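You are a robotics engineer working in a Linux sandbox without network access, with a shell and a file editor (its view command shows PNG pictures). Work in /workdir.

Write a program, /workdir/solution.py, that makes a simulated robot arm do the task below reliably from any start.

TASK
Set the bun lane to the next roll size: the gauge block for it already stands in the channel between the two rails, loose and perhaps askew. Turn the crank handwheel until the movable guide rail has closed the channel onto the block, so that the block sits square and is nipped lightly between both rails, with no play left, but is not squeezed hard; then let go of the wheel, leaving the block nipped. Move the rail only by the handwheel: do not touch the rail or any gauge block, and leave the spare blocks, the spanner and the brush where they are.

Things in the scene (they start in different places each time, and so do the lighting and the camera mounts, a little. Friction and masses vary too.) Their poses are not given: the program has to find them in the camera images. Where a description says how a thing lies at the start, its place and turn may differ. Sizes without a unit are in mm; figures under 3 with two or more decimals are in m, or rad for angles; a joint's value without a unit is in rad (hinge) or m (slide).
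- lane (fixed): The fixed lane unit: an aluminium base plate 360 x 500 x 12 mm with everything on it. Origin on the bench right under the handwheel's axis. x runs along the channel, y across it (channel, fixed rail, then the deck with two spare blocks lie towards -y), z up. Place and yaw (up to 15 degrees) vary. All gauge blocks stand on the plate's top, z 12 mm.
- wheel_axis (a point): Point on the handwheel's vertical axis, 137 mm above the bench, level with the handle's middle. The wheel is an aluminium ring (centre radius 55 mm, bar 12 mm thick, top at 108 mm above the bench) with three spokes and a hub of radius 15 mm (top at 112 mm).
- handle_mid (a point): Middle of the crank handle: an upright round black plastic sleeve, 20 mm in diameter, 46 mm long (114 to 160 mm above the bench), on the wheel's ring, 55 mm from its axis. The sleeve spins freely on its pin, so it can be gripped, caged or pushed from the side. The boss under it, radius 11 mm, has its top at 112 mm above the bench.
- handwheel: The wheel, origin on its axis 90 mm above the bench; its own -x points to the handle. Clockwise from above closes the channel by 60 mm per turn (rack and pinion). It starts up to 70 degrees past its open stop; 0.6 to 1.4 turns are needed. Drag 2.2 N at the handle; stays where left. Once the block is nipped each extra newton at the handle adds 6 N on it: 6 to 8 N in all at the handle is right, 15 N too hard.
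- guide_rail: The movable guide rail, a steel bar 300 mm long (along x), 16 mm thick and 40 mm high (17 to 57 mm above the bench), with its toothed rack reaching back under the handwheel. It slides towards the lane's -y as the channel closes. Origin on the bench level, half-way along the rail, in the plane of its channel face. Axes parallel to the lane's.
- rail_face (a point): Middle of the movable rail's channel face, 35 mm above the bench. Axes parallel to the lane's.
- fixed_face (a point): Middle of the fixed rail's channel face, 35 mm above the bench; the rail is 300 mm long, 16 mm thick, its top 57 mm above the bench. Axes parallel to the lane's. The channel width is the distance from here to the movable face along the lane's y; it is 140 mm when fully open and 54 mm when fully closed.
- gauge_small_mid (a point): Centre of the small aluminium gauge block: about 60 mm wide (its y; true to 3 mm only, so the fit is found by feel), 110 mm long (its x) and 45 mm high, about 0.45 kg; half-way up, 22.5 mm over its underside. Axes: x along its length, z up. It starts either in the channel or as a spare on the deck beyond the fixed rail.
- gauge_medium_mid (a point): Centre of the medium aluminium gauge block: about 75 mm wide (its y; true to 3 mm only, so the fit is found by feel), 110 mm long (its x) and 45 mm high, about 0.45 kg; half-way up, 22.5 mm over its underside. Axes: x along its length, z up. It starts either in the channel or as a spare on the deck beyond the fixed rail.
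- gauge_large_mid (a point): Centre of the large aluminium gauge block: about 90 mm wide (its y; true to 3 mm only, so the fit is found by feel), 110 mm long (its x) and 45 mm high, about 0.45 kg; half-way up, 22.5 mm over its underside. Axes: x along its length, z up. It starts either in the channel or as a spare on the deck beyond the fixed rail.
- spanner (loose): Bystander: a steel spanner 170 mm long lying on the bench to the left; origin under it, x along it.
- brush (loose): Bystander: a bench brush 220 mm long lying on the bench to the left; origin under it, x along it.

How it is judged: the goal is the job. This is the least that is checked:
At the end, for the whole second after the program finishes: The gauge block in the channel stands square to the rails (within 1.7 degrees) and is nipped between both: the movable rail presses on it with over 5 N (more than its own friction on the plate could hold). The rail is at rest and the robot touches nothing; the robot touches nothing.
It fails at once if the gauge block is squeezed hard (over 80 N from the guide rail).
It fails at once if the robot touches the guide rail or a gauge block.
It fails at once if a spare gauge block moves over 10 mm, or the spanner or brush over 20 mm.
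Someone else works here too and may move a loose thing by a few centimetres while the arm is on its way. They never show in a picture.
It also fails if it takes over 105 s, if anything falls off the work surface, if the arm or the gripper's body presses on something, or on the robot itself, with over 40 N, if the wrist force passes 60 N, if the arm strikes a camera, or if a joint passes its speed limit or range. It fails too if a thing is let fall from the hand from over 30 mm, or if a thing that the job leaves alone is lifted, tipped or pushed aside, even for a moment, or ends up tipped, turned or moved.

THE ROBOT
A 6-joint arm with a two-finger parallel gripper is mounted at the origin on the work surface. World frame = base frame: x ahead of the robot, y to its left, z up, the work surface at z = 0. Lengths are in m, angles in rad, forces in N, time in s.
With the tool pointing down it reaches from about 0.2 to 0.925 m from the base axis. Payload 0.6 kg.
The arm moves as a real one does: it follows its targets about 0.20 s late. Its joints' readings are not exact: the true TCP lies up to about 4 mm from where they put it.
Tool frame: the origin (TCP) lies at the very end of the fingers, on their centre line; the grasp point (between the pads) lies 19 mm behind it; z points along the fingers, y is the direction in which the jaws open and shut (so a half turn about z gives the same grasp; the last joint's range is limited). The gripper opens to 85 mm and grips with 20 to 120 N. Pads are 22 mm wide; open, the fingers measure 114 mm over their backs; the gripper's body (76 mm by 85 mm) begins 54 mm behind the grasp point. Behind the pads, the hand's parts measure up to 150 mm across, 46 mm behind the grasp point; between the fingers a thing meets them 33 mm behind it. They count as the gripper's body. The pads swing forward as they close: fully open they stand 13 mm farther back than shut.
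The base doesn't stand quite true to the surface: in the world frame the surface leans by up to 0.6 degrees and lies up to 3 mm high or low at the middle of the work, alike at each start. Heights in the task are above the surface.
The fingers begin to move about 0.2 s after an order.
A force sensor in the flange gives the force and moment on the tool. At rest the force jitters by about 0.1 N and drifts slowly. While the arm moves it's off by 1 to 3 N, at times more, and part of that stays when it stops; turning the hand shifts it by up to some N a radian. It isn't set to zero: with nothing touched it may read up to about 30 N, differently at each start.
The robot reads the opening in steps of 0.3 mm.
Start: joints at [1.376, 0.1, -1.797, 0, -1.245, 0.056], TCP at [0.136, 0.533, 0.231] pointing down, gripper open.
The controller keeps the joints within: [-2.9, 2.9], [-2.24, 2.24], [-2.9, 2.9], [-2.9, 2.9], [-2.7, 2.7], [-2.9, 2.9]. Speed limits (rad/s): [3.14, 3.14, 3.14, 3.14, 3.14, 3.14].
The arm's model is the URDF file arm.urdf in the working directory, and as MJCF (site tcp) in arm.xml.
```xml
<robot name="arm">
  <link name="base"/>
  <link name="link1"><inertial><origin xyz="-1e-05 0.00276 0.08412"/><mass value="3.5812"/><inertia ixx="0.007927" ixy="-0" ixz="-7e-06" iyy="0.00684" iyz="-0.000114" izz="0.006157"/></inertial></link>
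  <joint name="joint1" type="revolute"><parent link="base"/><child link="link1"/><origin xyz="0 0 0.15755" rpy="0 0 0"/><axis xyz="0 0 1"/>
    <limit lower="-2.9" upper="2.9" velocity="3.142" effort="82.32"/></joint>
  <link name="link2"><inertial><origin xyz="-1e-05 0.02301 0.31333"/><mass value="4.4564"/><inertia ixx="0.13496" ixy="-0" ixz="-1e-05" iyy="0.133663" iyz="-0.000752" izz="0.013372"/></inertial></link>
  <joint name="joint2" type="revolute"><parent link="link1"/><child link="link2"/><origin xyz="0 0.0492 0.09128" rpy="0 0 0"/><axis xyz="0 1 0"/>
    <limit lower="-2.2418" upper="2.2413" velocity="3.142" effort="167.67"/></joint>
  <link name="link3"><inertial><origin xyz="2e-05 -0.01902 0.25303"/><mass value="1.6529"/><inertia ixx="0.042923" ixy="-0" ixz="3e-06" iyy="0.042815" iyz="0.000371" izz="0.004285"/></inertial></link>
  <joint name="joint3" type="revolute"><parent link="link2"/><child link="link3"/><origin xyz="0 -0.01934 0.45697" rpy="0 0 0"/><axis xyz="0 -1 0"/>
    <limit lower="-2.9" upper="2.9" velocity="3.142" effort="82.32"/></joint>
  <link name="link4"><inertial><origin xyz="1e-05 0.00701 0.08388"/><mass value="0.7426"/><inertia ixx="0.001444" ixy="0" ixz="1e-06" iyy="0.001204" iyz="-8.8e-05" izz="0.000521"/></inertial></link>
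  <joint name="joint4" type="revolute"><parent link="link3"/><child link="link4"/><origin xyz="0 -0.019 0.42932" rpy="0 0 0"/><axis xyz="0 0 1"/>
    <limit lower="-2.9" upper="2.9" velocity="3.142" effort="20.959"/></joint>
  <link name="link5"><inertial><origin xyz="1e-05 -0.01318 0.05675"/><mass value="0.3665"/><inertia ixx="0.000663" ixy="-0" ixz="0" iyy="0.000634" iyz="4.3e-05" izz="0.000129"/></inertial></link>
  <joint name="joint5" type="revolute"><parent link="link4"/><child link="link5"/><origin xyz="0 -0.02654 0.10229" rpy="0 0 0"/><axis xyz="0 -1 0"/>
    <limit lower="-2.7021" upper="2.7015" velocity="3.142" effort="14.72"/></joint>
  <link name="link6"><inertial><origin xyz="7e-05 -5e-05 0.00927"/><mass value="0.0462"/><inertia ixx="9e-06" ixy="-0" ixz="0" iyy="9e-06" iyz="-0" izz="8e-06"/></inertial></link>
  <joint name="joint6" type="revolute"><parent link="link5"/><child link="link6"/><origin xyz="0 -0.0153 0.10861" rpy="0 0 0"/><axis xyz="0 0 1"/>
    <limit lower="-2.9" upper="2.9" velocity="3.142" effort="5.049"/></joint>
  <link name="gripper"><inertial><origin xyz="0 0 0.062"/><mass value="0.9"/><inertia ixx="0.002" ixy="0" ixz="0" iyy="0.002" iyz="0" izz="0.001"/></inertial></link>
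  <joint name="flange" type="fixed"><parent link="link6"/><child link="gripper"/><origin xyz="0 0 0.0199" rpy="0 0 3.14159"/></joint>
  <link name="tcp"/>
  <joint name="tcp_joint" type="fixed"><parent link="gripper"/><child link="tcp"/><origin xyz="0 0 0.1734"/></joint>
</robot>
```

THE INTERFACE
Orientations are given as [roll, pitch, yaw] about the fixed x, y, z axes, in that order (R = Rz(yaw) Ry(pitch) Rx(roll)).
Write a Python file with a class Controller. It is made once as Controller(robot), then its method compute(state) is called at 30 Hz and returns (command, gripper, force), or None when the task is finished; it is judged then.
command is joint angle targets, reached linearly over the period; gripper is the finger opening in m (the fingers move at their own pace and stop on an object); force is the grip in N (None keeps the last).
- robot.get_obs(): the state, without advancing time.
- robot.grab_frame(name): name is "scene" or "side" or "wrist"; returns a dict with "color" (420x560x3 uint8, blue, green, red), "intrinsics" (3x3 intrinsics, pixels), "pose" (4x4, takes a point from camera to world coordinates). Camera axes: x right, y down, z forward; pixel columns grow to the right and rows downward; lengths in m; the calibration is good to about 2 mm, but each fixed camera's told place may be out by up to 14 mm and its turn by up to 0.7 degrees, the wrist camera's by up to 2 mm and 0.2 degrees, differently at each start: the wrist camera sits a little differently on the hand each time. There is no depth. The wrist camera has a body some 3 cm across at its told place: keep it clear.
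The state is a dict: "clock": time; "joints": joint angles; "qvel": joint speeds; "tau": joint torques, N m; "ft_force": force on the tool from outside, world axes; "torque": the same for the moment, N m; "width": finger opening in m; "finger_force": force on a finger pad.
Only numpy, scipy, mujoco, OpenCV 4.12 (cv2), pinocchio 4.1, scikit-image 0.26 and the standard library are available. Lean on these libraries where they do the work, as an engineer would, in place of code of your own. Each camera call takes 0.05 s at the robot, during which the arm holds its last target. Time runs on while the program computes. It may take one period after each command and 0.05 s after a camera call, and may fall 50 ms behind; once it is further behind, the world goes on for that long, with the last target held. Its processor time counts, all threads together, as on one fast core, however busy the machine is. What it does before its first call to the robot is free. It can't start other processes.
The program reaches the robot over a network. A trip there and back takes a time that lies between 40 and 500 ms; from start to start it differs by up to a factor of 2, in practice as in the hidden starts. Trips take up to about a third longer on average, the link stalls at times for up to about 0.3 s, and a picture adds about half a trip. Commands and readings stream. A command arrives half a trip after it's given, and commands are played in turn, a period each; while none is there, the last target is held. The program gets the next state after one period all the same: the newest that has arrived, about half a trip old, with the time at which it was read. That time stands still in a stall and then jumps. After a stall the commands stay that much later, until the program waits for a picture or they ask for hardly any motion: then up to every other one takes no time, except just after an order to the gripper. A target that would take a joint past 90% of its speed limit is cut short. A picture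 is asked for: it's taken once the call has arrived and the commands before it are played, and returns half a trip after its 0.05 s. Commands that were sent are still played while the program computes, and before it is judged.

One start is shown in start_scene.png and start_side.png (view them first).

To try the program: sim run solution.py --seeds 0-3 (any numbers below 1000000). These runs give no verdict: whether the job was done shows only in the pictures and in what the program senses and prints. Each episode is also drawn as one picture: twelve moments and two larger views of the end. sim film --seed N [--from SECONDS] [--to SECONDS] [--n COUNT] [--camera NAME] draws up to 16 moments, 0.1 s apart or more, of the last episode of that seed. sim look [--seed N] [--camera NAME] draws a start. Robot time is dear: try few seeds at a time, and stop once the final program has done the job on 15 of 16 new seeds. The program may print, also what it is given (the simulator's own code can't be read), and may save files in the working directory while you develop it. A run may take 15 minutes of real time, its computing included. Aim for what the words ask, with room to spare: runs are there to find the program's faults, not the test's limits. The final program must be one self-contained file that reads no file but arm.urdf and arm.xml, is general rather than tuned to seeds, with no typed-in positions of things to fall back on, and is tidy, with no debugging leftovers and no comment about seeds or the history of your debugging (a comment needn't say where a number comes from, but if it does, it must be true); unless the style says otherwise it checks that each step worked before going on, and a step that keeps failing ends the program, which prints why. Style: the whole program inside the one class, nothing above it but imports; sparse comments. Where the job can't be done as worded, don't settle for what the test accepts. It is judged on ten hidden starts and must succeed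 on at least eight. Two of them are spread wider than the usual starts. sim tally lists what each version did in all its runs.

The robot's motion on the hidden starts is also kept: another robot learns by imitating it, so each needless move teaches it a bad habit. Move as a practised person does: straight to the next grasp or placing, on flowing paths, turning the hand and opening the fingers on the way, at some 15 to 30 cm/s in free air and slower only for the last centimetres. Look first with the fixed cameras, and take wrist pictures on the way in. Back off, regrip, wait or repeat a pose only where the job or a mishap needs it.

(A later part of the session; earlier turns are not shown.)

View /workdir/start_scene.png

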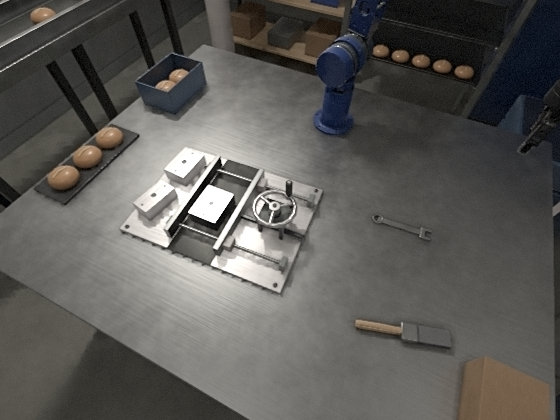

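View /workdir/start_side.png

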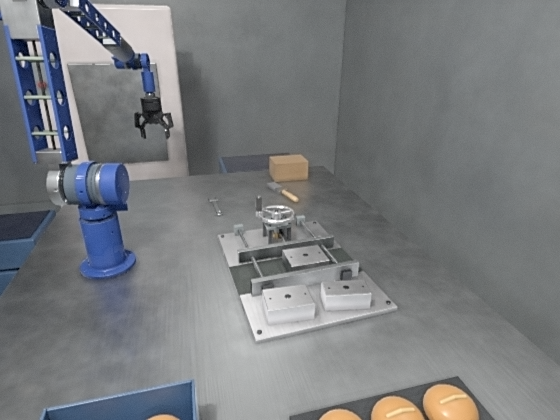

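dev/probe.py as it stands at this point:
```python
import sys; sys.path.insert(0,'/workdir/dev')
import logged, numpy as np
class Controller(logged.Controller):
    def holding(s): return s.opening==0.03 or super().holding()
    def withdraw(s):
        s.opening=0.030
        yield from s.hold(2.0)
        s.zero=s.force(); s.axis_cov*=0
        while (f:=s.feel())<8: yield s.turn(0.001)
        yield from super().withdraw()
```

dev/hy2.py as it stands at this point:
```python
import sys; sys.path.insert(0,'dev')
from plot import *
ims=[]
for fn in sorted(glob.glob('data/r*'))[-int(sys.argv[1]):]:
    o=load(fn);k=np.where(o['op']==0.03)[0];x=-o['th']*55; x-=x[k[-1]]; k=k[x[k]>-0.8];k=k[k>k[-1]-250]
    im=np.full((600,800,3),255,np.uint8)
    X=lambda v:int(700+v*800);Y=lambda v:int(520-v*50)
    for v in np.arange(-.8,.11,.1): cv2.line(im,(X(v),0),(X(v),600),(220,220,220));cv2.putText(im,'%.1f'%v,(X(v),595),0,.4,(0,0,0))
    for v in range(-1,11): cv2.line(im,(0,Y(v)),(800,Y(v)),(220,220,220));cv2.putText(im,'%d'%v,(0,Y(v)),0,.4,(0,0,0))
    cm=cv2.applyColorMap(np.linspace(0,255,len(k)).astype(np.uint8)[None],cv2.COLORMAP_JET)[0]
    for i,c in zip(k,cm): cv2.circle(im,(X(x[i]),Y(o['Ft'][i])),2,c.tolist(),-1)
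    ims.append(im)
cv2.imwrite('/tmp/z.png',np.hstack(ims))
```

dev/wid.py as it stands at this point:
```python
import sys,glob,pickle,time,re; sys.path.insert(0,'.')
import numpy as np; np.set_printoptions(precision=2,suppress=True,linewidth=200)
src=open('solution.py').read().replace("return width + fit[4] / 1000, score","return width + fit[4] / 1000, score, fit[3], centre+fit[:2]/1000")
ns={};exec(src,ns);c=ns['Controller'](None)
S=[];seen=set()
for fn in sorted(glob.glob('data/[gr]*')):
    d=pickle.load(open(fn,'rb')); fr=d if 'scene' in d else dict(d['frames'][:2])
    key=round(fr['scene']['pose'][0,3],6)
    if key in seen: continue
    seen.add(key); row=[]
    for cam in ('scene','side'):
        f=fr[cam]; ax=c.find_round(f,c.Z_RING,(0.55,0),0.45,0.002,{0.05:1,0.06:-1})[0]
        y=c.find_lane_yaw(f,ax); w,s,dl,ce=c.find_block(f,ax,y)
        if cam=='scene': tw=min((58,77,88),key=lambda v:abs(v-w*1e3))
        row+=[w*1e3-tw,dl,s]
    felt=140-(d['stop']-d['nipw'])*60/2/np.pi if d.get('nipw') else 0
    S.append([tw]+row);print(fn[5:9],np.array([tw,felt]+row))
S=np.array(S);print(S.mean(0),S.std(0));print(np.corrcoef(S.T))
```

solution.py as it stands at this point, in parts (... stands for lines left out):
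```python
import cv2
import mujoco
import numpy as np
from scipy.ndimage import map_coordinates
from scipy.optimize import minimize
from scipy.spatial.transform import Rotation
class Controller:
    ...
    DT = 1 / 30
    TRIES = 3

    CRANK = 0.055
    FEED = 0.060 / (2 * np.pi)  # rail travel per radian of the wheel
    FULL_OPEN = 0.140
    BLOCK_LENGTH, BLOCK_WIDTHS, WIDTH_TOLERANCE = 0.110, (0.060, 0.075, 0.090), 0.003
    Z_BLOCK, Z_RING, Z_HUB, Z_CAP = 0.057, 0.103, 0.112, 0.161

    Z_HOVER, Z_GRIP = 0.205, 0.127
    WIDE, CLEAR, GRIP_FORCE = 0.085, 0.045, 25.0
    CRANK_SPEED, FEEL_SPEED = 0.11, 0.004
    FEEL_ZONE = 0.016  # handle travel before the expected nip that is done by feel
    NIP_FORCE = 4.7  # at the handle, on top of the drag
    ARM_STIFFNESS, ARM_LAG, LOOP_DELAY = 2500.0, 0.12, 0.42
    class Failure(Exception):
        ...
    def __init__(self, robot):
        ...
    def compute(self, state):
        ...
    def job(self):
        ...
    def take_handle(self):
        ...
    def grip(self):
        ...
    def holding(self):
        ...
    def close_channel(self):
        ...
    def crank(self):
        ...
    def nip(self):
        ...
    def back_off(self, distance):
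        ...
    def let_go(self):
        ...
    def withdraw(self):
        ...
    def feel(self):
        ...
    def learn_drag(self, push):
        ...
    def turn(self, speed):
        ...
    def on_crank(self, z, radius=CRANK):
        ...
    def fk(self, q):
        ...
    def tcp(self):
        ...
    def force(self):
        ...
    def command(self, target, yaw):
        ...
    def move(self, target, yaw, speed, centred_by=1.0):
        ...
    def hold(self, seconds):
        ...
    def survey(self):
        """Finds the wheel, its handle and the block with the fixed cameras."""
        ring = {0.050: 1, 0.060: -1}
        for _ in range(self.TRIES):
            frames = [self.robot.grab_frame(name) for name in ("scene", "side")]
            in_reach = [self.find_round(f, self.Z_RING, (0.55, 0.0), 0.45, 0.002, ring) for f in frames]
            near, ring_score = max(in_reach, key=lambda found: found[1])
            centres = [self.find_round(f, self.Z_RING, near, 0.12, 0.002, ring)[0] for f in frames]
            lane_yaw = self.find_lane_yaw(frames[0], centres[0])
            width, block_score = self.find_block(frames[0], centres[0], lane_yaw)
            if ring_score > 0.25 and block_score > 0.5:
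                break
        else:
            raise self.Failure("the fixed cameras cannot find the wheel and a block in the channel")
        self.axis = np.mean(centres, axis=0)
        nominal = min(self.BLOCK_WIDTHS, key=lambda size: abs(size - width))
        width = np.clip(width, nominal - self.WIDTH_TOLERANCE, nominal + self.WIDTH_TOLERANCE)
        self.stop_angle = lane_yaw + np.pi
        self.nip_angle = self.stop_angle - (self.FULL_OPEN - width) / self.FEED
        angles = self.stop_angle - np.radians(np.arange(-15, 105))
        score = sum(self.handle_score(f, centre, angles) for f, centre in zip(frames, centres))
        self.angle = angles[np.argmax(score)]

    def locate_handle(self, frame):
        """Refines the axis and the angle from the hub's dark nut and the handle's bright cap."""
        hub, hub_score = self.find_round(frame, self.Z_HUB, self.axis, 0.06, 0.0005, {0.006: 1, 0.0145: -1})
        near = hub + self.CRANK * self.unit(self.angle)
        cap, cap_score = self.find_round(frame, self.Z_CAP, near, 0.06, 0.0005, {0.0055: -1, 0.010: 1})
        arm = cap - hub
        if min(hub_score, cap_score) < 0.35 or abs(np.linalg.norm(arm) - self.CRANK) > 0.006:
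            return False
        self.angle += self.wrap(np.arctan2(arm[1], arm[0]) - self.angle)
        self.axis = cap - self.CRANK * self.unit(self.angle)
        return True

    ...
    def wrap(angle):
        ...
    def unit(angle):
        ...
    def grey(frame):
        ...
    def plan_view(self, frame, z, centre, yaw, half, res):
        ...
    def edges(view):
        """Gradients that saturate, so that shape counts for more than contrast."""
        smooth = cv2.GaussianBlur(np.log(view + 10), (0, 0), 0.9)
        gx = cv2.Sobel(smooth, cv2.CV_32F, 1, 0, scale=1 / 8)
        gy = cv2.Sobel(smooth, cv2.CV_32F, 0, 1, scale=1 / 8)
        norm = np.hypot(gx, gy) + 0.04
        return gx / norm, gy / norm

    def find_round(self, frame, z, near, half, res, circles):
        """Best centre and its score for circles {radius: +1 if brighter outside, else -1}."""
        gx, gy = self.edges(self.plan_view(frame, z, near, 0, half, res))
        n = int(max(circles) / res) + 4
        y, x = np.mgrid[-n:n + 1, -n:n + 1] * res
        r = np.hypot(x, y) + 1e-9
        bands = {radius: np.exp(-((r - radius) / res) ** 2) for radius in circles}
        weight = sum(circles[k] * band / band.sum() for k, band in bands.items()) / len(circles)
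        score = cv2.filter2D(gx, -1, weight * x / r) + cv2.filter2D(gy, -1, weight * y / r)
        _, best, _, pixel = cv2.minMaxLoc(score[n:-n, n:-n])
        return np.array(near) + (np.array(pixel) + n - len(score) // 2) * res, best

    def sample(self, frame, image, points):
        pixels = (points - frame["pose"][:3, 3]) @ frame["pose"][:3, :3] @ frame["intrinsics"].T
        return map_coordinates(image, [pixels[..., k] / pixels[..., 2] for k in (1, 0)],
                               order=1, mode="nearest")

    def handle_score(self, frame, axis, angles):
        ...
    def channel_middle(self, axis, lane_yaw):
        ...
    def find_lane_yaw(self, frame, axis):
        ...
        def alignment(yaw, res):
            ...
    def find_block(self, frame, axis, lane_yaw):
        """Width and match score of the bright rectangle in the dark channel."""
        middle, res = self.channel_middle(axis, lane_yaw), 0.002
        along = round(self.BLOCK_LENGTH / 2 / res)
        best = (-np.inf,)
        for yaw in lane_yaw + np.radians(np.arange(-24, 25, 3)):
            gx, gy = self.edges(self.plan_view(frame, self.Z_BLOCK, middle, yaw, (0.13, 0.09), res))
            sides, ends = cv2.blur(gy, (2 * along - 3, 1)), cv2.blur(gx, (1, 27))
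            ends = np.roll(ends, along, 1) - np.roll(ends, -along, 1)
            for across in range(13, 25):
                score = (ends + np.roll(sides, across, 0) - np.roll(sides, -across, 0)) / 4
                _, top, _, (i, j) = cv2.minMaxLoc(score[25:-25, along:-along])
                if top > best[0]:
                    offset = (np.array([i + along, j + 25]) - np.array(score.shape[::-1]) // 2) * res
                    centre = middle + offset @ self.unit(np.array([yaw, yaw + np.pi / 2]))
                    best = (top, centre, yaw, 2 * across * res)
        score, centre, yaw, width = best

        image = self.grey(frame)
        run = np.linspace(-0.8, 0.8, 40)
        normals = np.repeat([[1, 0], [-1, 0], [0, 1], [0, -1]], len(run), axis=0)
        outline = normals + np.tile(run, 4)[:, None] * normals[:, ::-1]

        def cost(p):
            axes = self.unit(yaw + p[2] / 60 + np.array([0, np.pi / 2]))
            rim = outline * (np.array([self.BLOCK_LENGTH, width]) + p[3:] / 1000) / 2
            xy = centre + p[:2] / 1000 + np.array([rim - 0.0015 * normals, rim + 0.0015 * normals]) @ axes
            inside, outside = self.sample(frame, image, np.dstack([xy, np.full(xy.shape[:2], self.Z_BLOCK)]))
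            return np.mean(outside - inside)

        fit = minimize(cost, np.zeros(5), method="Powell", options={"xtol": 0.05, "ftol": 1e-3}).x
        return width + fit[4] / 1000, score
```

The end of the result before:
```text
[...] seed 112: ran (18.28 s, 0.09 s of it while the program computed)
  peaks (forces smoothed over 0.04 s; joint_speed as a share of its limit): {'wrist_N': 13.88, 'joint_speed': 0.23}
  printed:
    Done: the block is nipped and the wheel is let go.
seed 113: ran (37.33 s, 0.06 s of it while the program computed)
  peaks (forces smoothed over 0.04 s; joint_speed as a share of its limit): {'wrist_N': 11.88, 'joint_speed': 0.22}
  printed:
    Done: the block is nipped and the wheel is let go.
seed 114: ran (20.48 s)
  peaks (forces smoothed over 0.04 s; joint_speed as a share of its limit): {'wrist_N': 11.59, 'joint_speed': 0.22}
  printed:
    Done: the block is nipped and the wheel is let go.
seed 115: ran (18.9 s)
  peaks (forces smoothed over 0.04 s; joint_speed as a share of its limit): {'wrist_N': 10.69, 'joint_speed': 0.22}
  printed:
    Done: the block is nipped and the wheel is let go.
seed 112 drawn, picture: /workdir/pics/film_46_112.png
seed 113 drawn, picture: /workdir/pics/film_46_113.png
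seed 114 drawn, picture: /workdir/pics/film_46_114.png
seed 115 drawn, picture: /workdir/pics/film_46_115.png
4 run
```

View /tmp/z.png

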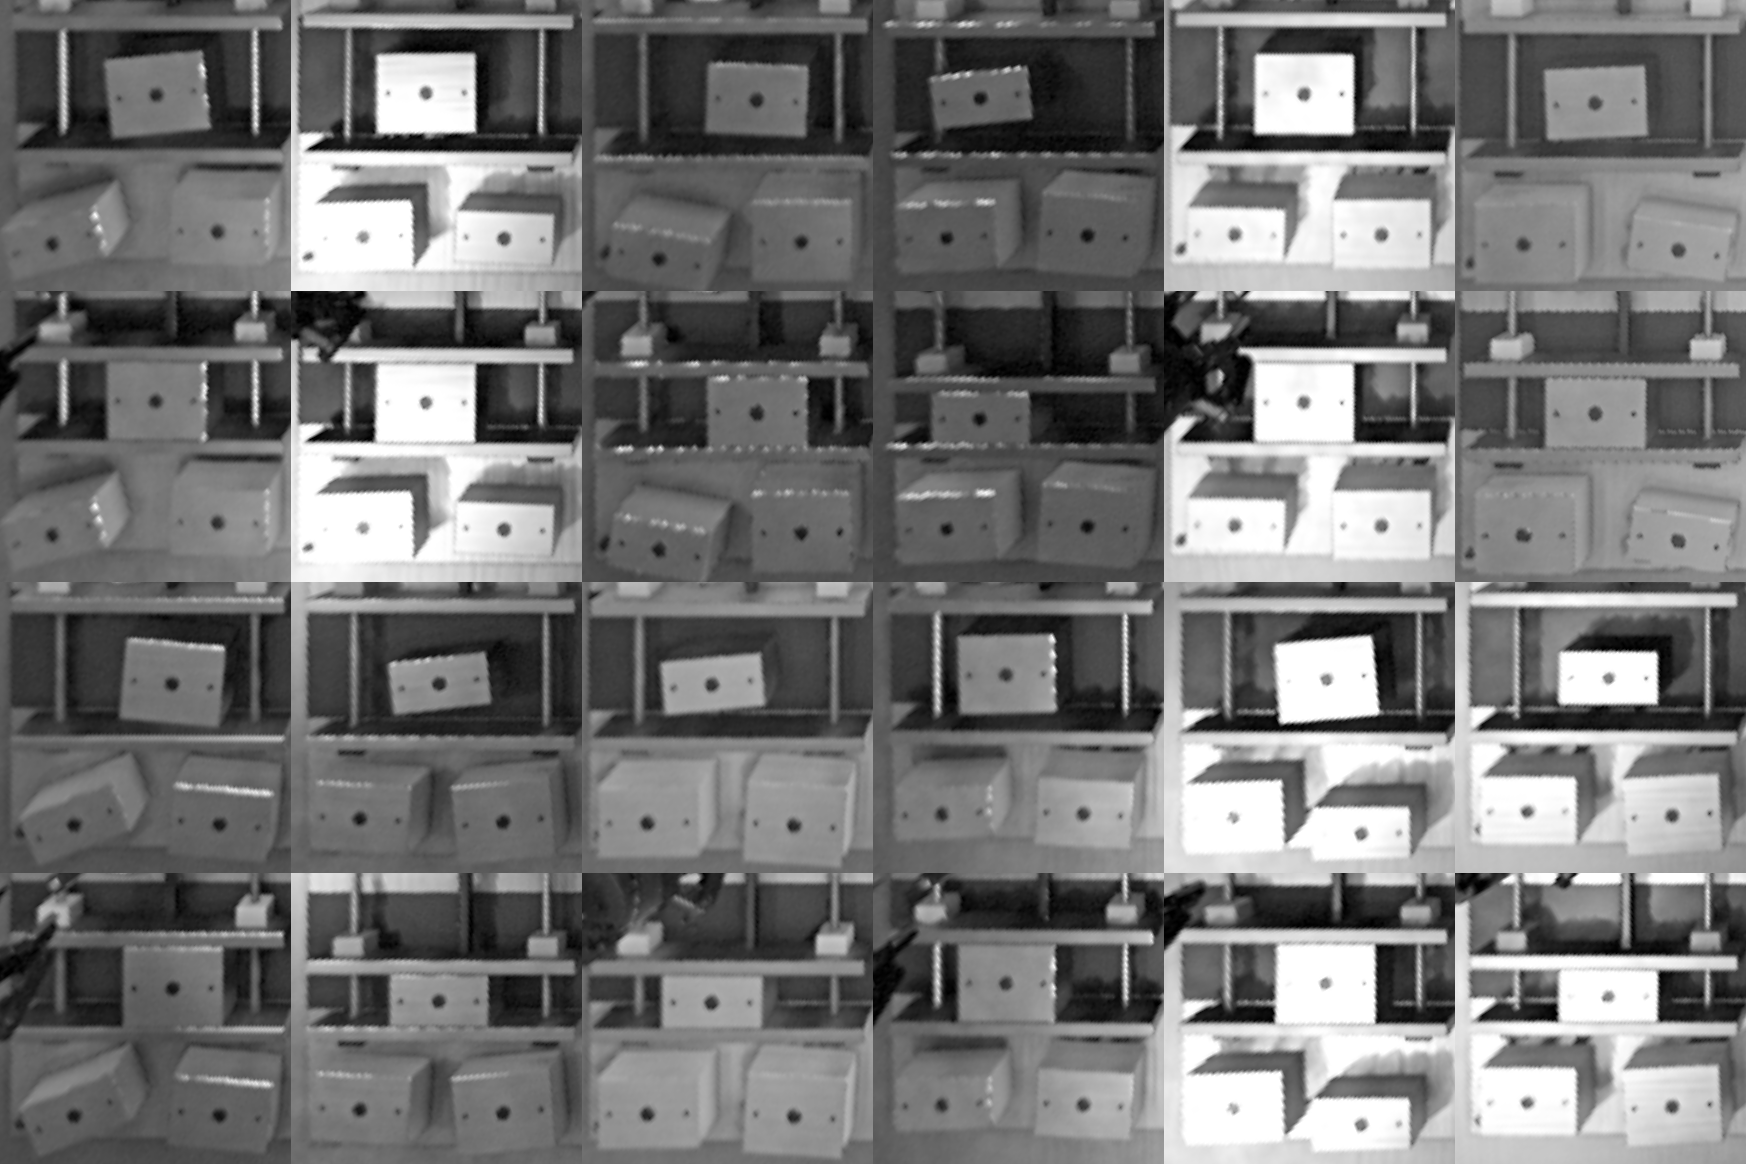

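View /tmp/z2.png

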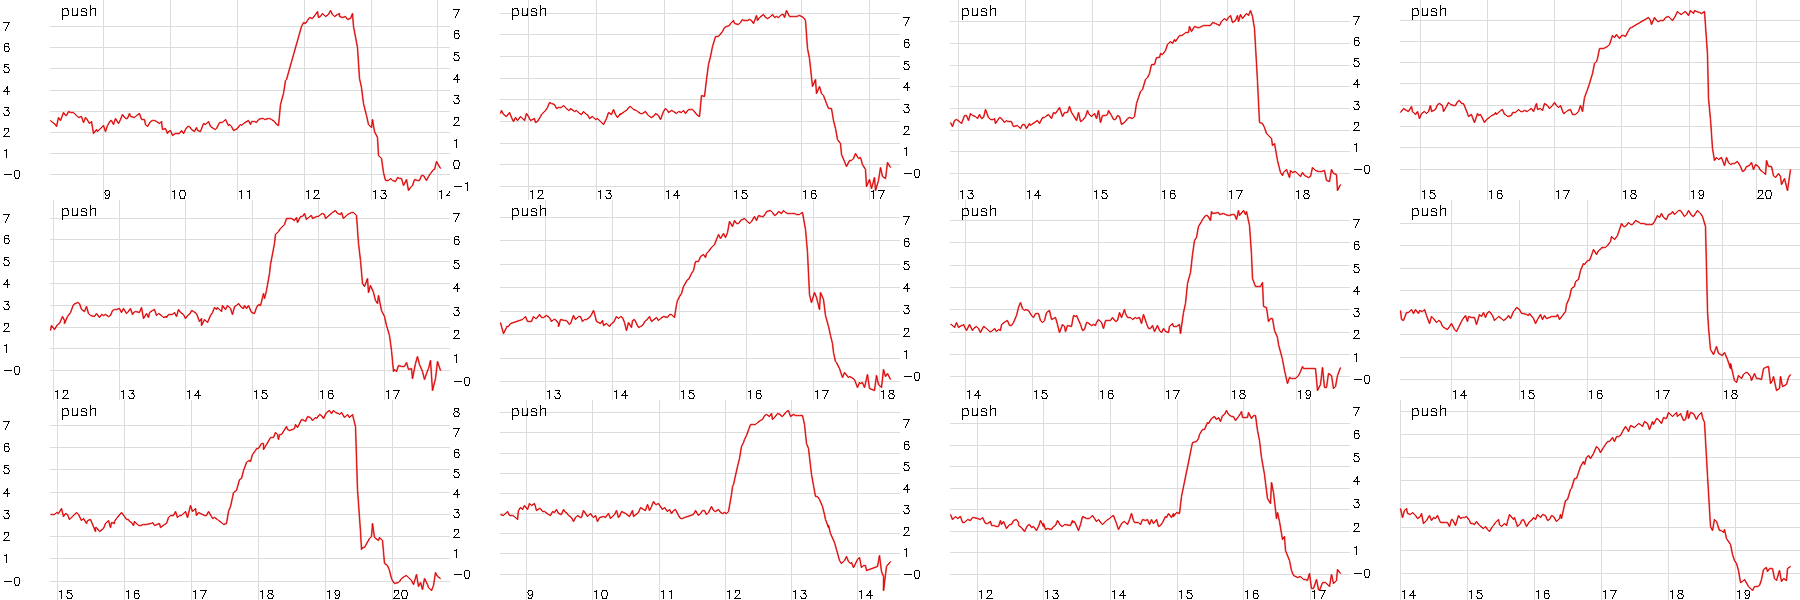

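```bash
cd /workdir; sim run dev/logged.py --seeds 113-113 | grep -v -e drawn; python3 dev/plot.py 1 a; cp /tmp/z.png /tmp/z3.png; sim run dev/probe.py --seeds 103-103 | grep -v drawn; python3 dev/hy2.py 1; cp /tmp/z.png /tmp/z2.png
cat > dev/weak.py <<'E'
import sys,glob,pickle,cv2; sys.path.insert(0,'.')
import numpy as np
from solution import Controller
c=Controller(None);R=[]
for fn in sorted(glob.glob('data/r*'))[-14:]:
    d=pickle.load(open(fn,'rb'));fr=[f for _,f in d['frames'][:3]];ax=d['log'][-1]['axis']
    s=[c.find_round(f,c.Z_RING,ax,0.11,0.002,{0.05:1,0.06:-1})[1] for f in fr[:2]]
    w=c.find_round(fr[2],c.Z_CAP,d['log'][110]['tcp'][:2],0.05,0.0005,{0.0055: -1, 0.010: 1})[1]
    R.append((min(s),w,fr))
a=min(R,key=lambda r:r[0]);b=min(R,key=lambda r:r[1]);print(a[:2],b[:2])
cv2.imwrite('/tmp/z.png',np.vstack([np.hstack([f['color'] for f in r[2]]) for r in (a,b)]))
E
python3 dev/weak.py
```

View /tmp/z3.png

View /tmp/z2.png

View /tmp/z.png

```text
seed 113: ran (37.87 s, 0.06 s of it while the program computed)
  peaks (forces smoothed over 0.04 s; joint_speed as a share of its limit): {'wrist_N': 11.86, 'joint_speed': 0.22}
  printed:
    scores [0.26, 0.51, 0.26, 0.51, 0.71, 0.7] w 88.7 past 14.3 mm drag 2.8 push 2.6 lead 1.8 yaw 55 felt width 86.21 False
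    scores [0.26, 0.51, 0.26, 0.51, 0.71, 0.7] w 88.7 past 46.5 mm drag 2.7 push 2.6 lead 1.7 yaw 55 felt width 80.62 False
    scores [0.26, 0.51, 0.26, 0.51, 0.71, 0.7] w 88.7 past 66.9 mm drag 2.5 push 6.9 lead 2.4 yaw 55 felt width 77.08 True
    Done: the block is nipped and the wheel is let go.
    /workdir/data/r1799219337792.pkl
1 run
data/r1799219337792.pkl centre fit [0.47822855 0.14637973] first [0.47811071 0.14648219] last [0.47795531 0.1461933 ]
seed 103: ran (29.5 s)
  peaks (forces smoothed over 0.04 s; joint_speed as a share of its limit): {'wrist_N': 16.9, 'joint_speed': 0.23}
  printed:
    scores [0.41, 0.58, 0.38, 0.58, 0.57, 0.52] w 59.5 past 8.6 mm drag 2.8 push 7.0 lead 3.5 yaw 67 felt width 57.99 True
    Done: the block is nipped and the wheel is let go.
    /workdir/data/r1799219362971.pkl
1 run
(0.2254907637834549, 0.7396718263626099) (0.4313785433769226, 0.42437249422073364)
```

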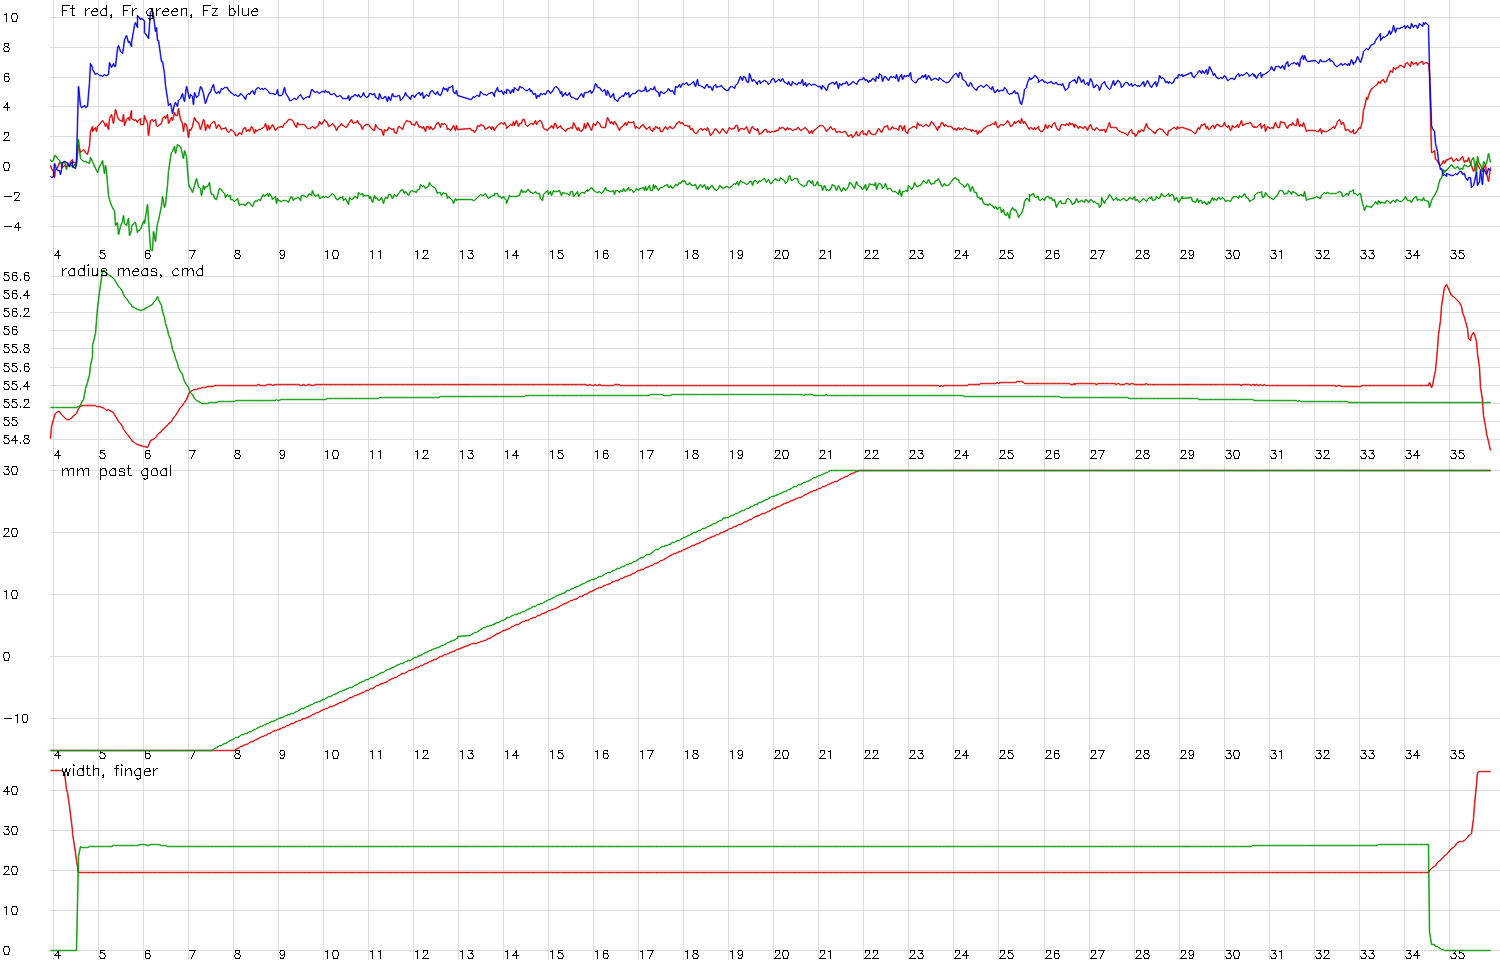

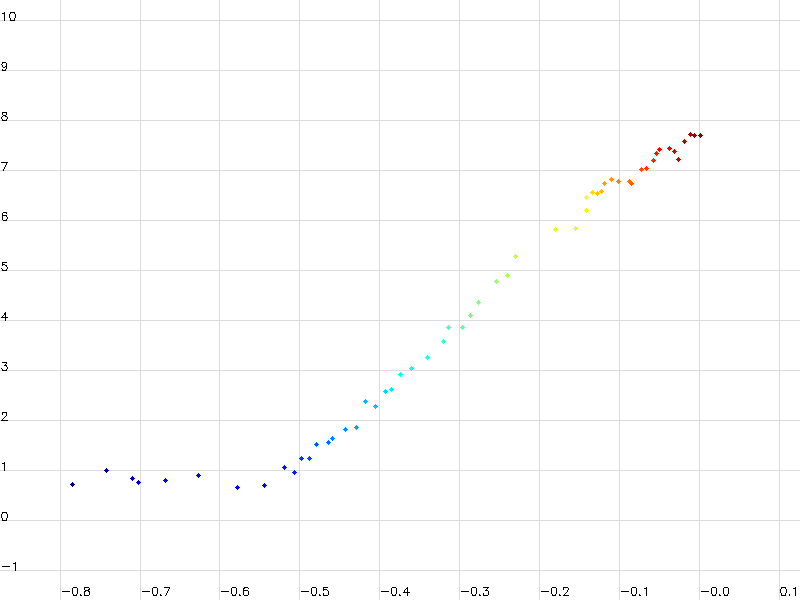

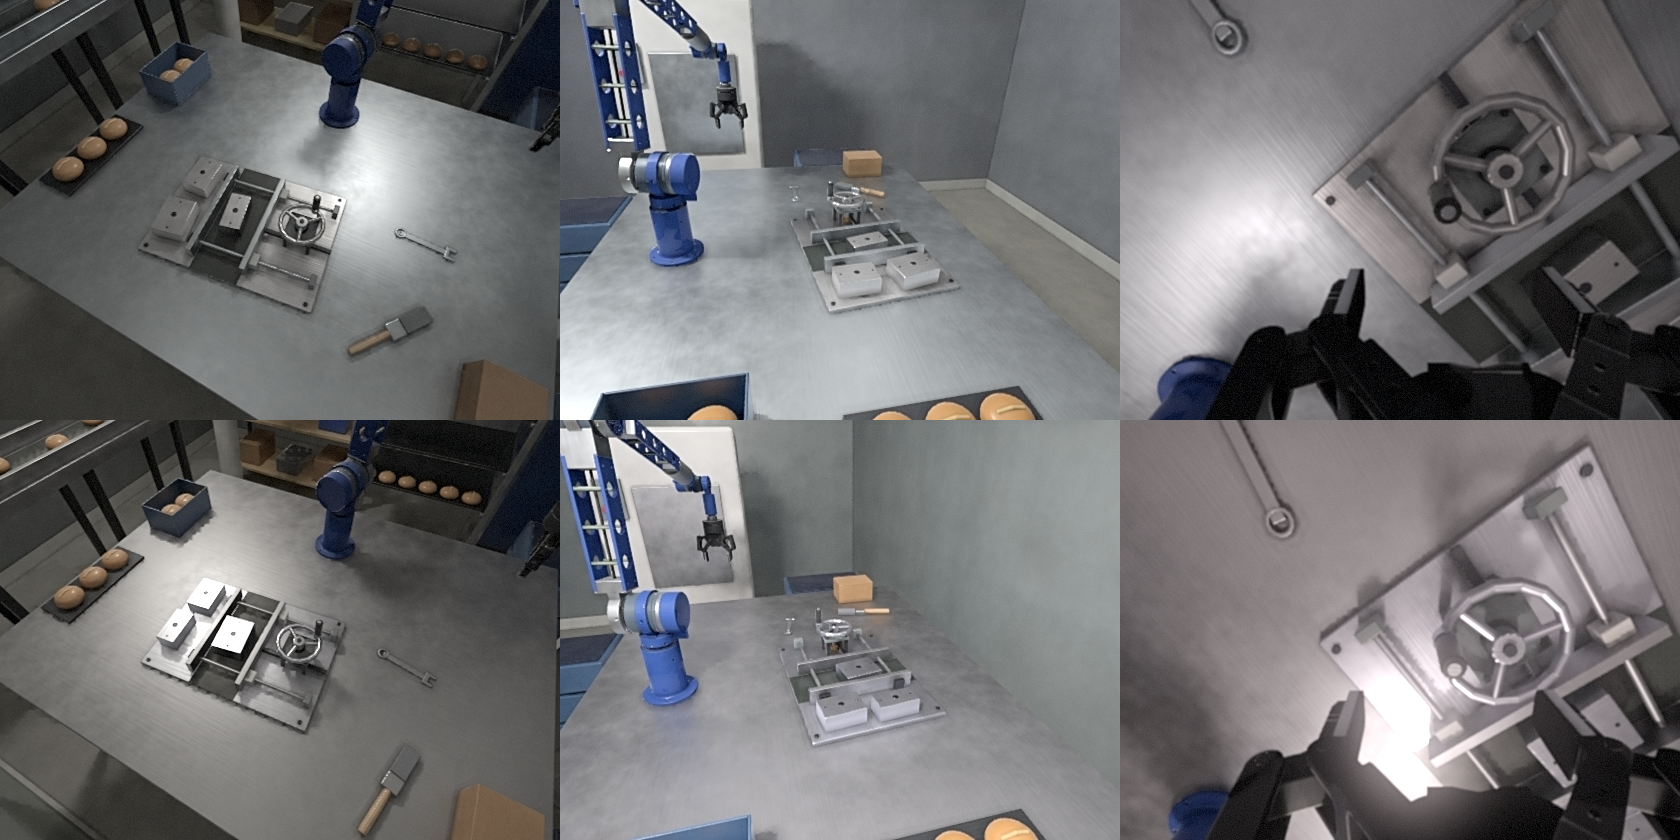

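```bash
cd /workdir; cat > dev/b.py <<'E'
import sys,glob,pickle,cv2; sys.path.insert(0,'.')
import numpy as np
from solution import Controller
c=Controller(None)
d=pickle.load(open('data/r1799219337792.pkl','rb'));ims=[]
for _,f in d['frames'][:2]:
    ax,s=c.find_round(f,c.Z_RING,d['log'][-1]['axis'],0.12,0.002,{0.05:1,0.06:-1});y=c.find_lane_yaw(f,ax);print(ax,s,y,c.find_block(f,ax,y))
    ims.append(c.plan_view(f,0.057,c.channel_middle(ax,y)+[0,0.07],y,(0.2,0.2),0.0005)[::-1])
cv2.imwrite('/tmp/z.png',np.hstack(ims).astype(np.uint8))
E
python3 dev/b.py
```

View /tmp/z.png

```text
[0.45795531 0.0941933 ] 0.260759174823761 0.04363323129985824 (np.float64(0.08871511916375437), 0.9076399803161621)
[0.46795531 0.1341933 ] 0.5150203704833984 0.07417649320975901 (np.float64(0.07905619823813331), 0.7579362392425537)
```

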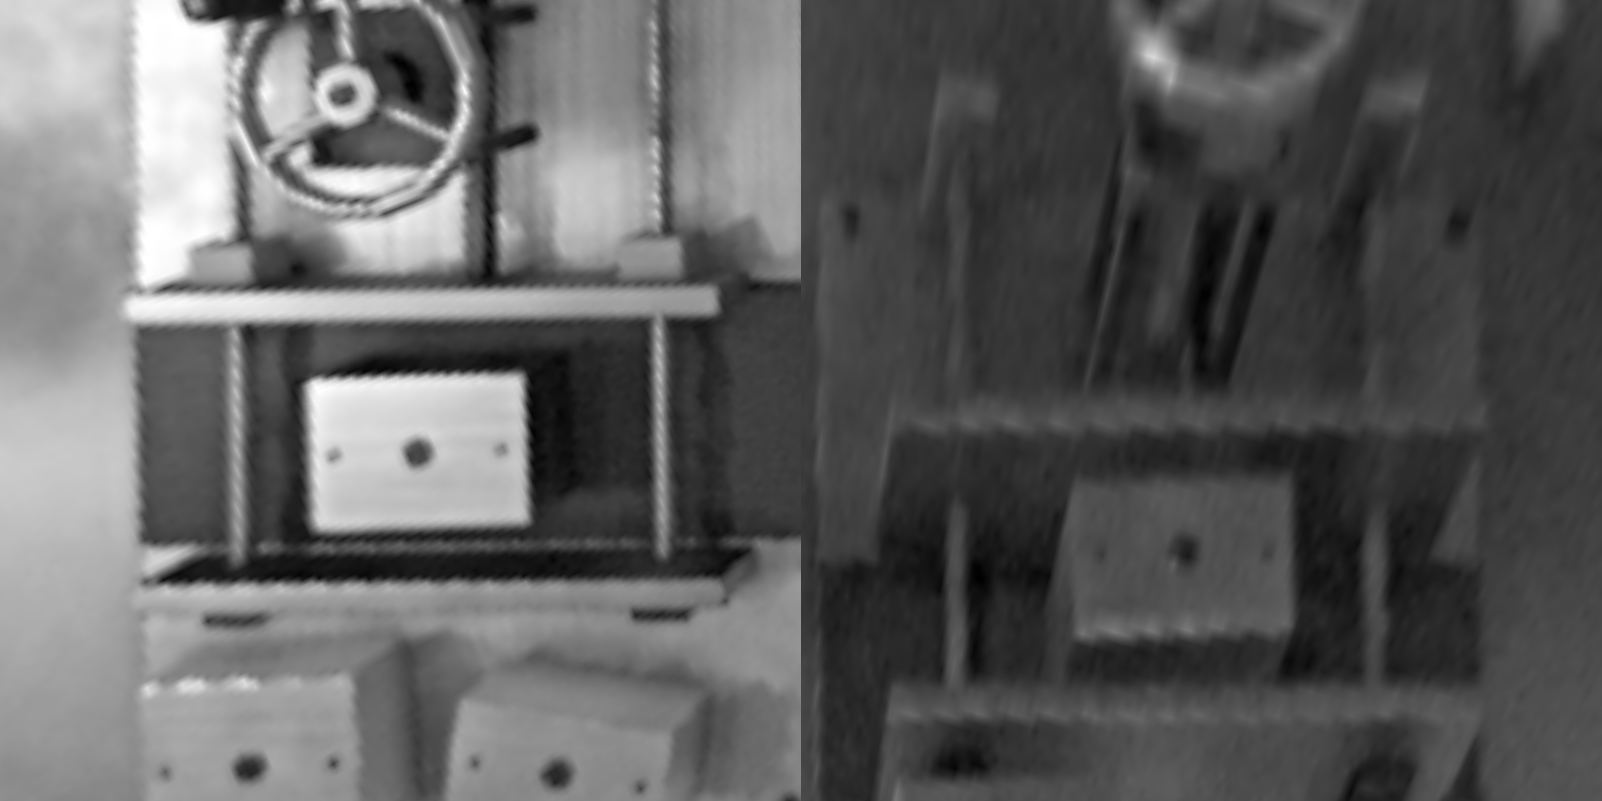

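```bash
cd /workdir; cp solution.py dev/v1.py; python3 - <<'E'
s=open('solution.py').read()
def rep(a,b):
    global s
    assert s.count(a)==1,a
    s=s.replace(a,b)
rep('''    Z_BLOCK, Z_RING, Z_HUB, Z_CAP = 0.057, 0.103, 0.112, 0.161
''','''    Z_BLOCK, Z_CAP = 0.057, 0.161

    # Round edges as {height: [(radius, side)]}; side is 1 if brighter outside, -1 if inside, 0 if either.
    HUB = {0.112: [(0.006, 1), (0.0145, -1)]}
    WHEEL = {0.103: [(0.050, 1), (0.060, -1), (0.050, 0), (0.060, 0)], **HUB}
    CAP = {Z_CAP: [(0.0055, -1), (0.010, 1)]}
''')
rep('''        ring = {0.050: 1, 0.060: -1}
''','')
rep('''            in_reach = [self.find_round(f, self.Z_RING, (0.55, 0.0), 0.45, 0.002, ring) for f in frames]
            near, ring_score = max(in_reach, key=lambda found: found[1])
            centres = [self.find_round(f, self.Z_RING, near, 0.12, 0.002, ring)[0] for f in frames]
''','''            in_reach = [self.find_round(f, self.WHEEL, (0.55, 0.0), 0.44, 0.002) for f in frames]
            near, wheel_score = max(in_reach, key=lambda found: found[1])
            centres = [self.find_round(f, self.WHEEL, near, 0.12, 0.002)[0] for f in frames]
''')
rep("ring_score > 0.25 and block_score > 0.5","wheel_score > 0.2 and block_score > 0.2")
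rep("self.find_round(frame, self.Z_HUB, self.axis, 0.06, 0.0005, {0.006: 1, 0.0145: -1})","self.find_round(frame, self.HUB, self.axis, 0.06, 0.0005)")
rep("self.find_round(frame, self.Z_CAP, near, 0.06, 0.0005, {0.0055: -1, 0.010: 1})","self.find_round(frame, self.CAP, near, 0.06, 0.0005)")
a=s.index("    def find_round");b=s.index("    def sample")
s=s[:a]+'''    def find_round(self, frame, pattern, near, half, res):
        """Best centre for a pattern of concentric edges, and its score of at most 1."""
        radii = [radius for circles in pattern.values() for radius, _ in circles]
        n = int(max(radii) / res) + 4
        y, x = np.mgrid[-n:n + 1, -n:n + 1] * res
        r, phi = np.hypot(x, y), np.arctan2(y, x)
        score = 0
        for z, circles in pattern.items():
            gx, gy = self.edges(self.plan_view(frame, z, near, 0, half, res))
            signed, either = np.zeros((2,) + r.shape)
            for radius, side in circles:
                band = np.exp(-((r - radius) / res) ** 2)
                band /= band.sum() * len(radii)
                signed += side * band
                either += (side == 0) * band
            terms = ((gx, signed * np.cos(phi)), (gy, signed * np.sin(phi)),
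                     (gx * gx - gy * gy, either * np.cos(2 * phi)), (2 * gx * gy, either * np.sin(2 * phi)))
            score = score + sum(cv2.filter2D(field, -1, kernel) for field, kernel in terms if kernel.any())
        _, best, _, pixel = cv2.minMaxLoc(score[n:-n, n:-n])
        return np.array(near) + (np.array(pixel) + n - len(score) // 2) * res, best

'''+s[b:]
rep('''            gx, gy = self.edges(self.plan_view(frame, self.Z_BLOCK, middle, yaw, (0.13, 0.09), res))
''','''            view = self.plan_view(frame, self.Z_BLOCK, middle, yaw, (0.13, 0.09), res)
            view = np.minimum(view / np.percentile(view, 90), 1)
            gx, gy = (cv2.Sobel(view, cv2.CV_32F, 1 - k, k, scale=1 / 4) for k in (0, 1))
''')
open('solution.py','w').write(s)
E
cat > dev/all.py <<'E'
import sys,glob,pickle,time,cv2; sys.path.insert(0,'.')
import numpy as np; np.set_printoptions(precision=2,suppress=True,linewidth=200)
src=open('solution.py').read().replace("        _, best, _, pixel = cv2.minMaxLoc(score[n:-n, n:-n])\n","        _, best, _, pixel = cv2.minMaxLoc(score[n:-n, n:-n])\n        m=score[n:-n,n:-n].copy();cv2.circle(m,pixel,int(0.012/res),0,-1);self.dbg.append((best,m.max()))\n")
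src=src.replace("        return width + fit[4] / 1000, score","        self.blk=((width + fit[4] / 1000)*1e3, score)\n        return width + fit[4] / 1000, score")
ns={};exec(src,ns)
class R:
    def grab_frame(s,n): return s.d[n]
r=R();c=ns['Controller'](r);seen=set();S=[]
for fn in sorted(glob.glob('data/[gr]*')):
    d=pickle.load(open(fn,'rb')); r.d=d if 'scene' in d else dict(d['frames'][:3])
    key=round(r.d['scene']['pose'][0,3],6)
    if key in seen: continue
    seen.add(key); c.dbg=[]; t=time.process_time(); c.survey(); t=time.process_time()-t
    ax,an=c.axis,c.angle; e=[0,0];tw=min((58,77,88),key=lambda v:abs(v-c.blk[0]))
    if 'log' in d:
        assert c.locate_handle(r.d['wrist']); e=[np.linalg.norm(ax-c.axis)*1e3,np.degrees(an-c.angle)]
        if d.get('nipw'): tw=140-(d['stop']-d['nipw'])*60/2/np.pi
    else: c.dbg+=[(1,0),(1,0)]
    S.append(np.r_[np.ravel(c.dbg[:2]),np.ravel(c.dbg[4:]),e,c.blk[0]-tw,c.blk[1],t]);print(S[-1])
S=np.array(S);print(len(S));print(S.min(0));print(S.max(0));print(S[:,10].std())
E
python3 dev/all.py
```

```text
[0.56 0.19 0.44 0.19 1.   0.   1.   0.   0.   0.   1.34 0.44 0.26]
[ 0.48  0.19  0.33  0.24  1.    0.    1.    0.    0.    0.   -0.63  0.45  0.27]
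[ 0.53  0.19  0.36  0.25  1.    0.    1.    0.    0.    0.   -0.31  0.48  0.24]
[0.54 0.2  0.33 0.2  1.   0.   1.   0.   0.   0.   0.45 0.47 0.2 ]
[0.5  0.23 0.36 0.16 1.   0.   1.   0.   0.   0.   0.93 0.47 0.2 ]
[ 0.55  0.2   0.4   0.21  1.    0.    1.    0.    0.    0.   -0.17  0.44  0.2 ]
[0.53 0.18 0.3  0.22 1.   0.   1.   0.   0.   0.   0.57 0.44 0.21]
[0.6  0.22 0.41 0.2  1.   0.   1.   0.   0.   0.   2.8  0.59 0.2 ]
[0.42 0.2  0.35 0.21 1.   0.   1.   0.   0.   0.   1.1  0.42 0.2 ]
[0.57 0.19 0.36 0.21 1.   0.   1.   0.   0.   0.   1.23 0.52 0.21]
[ 0.59  0.22  0.34  0.17  0.74  0.41  0.62  0.46 16.17  1.82  0.63  0.43  0.2 ]
[ 0.53  0.25  0.3   0.17  0.68  0.34  0.67  0.3   5.03 -1.83 -0.09  0.55  0.21]
[ 0.58  0.21  0.29  0.17  0.69  0.41  0.67  0.3   4.13 -2.64 -0.57  0.43  0.2 ]
[ 0.45  0.17  0.23  0.23  0.61  0.3   0.57  0.23  9.12 -2.17 -1.35  0.4   0.2 ]
[ 0.52  0.24  0.34  0.22  0.7   0.39  0.63  0.4   3.54 -3.49  0.69  0.52  0.2 ]
[ 0.48  0.18  0.3   0.21  0.67  0.34  0.62  0.33 15.43  0.85 -0.7   0.38  0.19]
[ 0.51  0.22  0.25  0.22  0.69  0.36  0.6   0.37 12.65 -0.52  0.35  0.55  0.19]
[ 0.51  0.25  0.25  0.23  0.75  0.33  0.66  0.39  9.17  0.36 -0.04  0.42  0.2 ]
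[ 0.5   0.19  0.25  0.2   0.65  0.36  0.66  0.34 19.45  1.42  0.47  0.46  0.21]
[ 0.55  0.2   0.36  0.22  0.69  0.37  0.53  0.31  9.12  2.88 -0.98  0.46  0.2 ]
[ 0.52  0.23  0.33  0.22  0.7   0.41  0.64  0.3   3.65  3.3  -0.83  0.47  0.26]
[0.51 0.23 0.28 0.19 0.63 0.35 0.66 0.34 8.1  2.33 0.79 0.48 0.19]
[ 0.5   0.19  0.28  0.18  0.63  0.37  0.62  0.38  3.77 -0.69 -1.32  0.41  0.19]
[ 0.54  0.23  0.28  0.19  0.72  0.43  0.66  0.37 24.74 -3.31 -0.83  0.48  0.2 ]
[ 0.54  0.25  0.23  0.19  0.71  0.36  0.65  0.48 12.56 -2.22  0.63  0.58  0.19]
[ 0.61  0.2   0.38  0.18  0.63  0.43  0.56  0.36 16.88 -5.92  1.81  0.5   0.19]
[ 0.51  0.21  0.4   0.24  0.57  0.38  0.52  0.36 17.72 -0.    1.44  0.51  0.2 ]
[ 0.53  0.26  0.28  0.19  0.68  0.31  0.5   0.35  3.57 -4.    0.76  0.55  0.19]
[ 0.49  0.18  0.25  0.2   0.68  0.36  0.6   0.28 13.38 -0.44  0.48  0.42  0.2 ]
[ 0.55  0.2   0.34  0.2   0.56  0.31  0.59  0.34 16.02  0.22  2.02  0.42  0.2 ]
[ 0.42  0.21  0.19  0.19  0.72  0.35  0.74  0.36 18.68  0.5   0.26  0.48  0.2 ]
[0.54 0.21 0.45 0.2  0.57 0.38 0.57 0.28 7.14 2.19 0.97 0.44 0.19]
[ 0.53  0.24  0.33  0.22  0.75  0.43  0.59  0.38  7.79 -4.07 -1.28  0.43  0.19]
[ 0.55  0.21  0.24  0.21  0.61  0.3   0.42  0.34  3.91 -1.46  1.06  0.59  0.19]
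[ 0.5   0.19  0.23  0.21  0.7   0.36  0.54  0.37 13.78 -1.9   0.56  0.56  0.2 ]
[ 0.39  0.23  0.31  0.2   0.71  0.36  0.7   0.36 14.8  -2.28  0.18  0.55  0.19]
36
[ 0.39  0.17  0.19  0.16  0.56  0.    0.42  0.    0.   -5.92 -1.35  0.38  0.19]
[ 0.61  0.26  0.45  0.25  1.    0.43  1.    0.48 24.74  3.3   2.8   0.59  0.27]
0.9616275059018546
```

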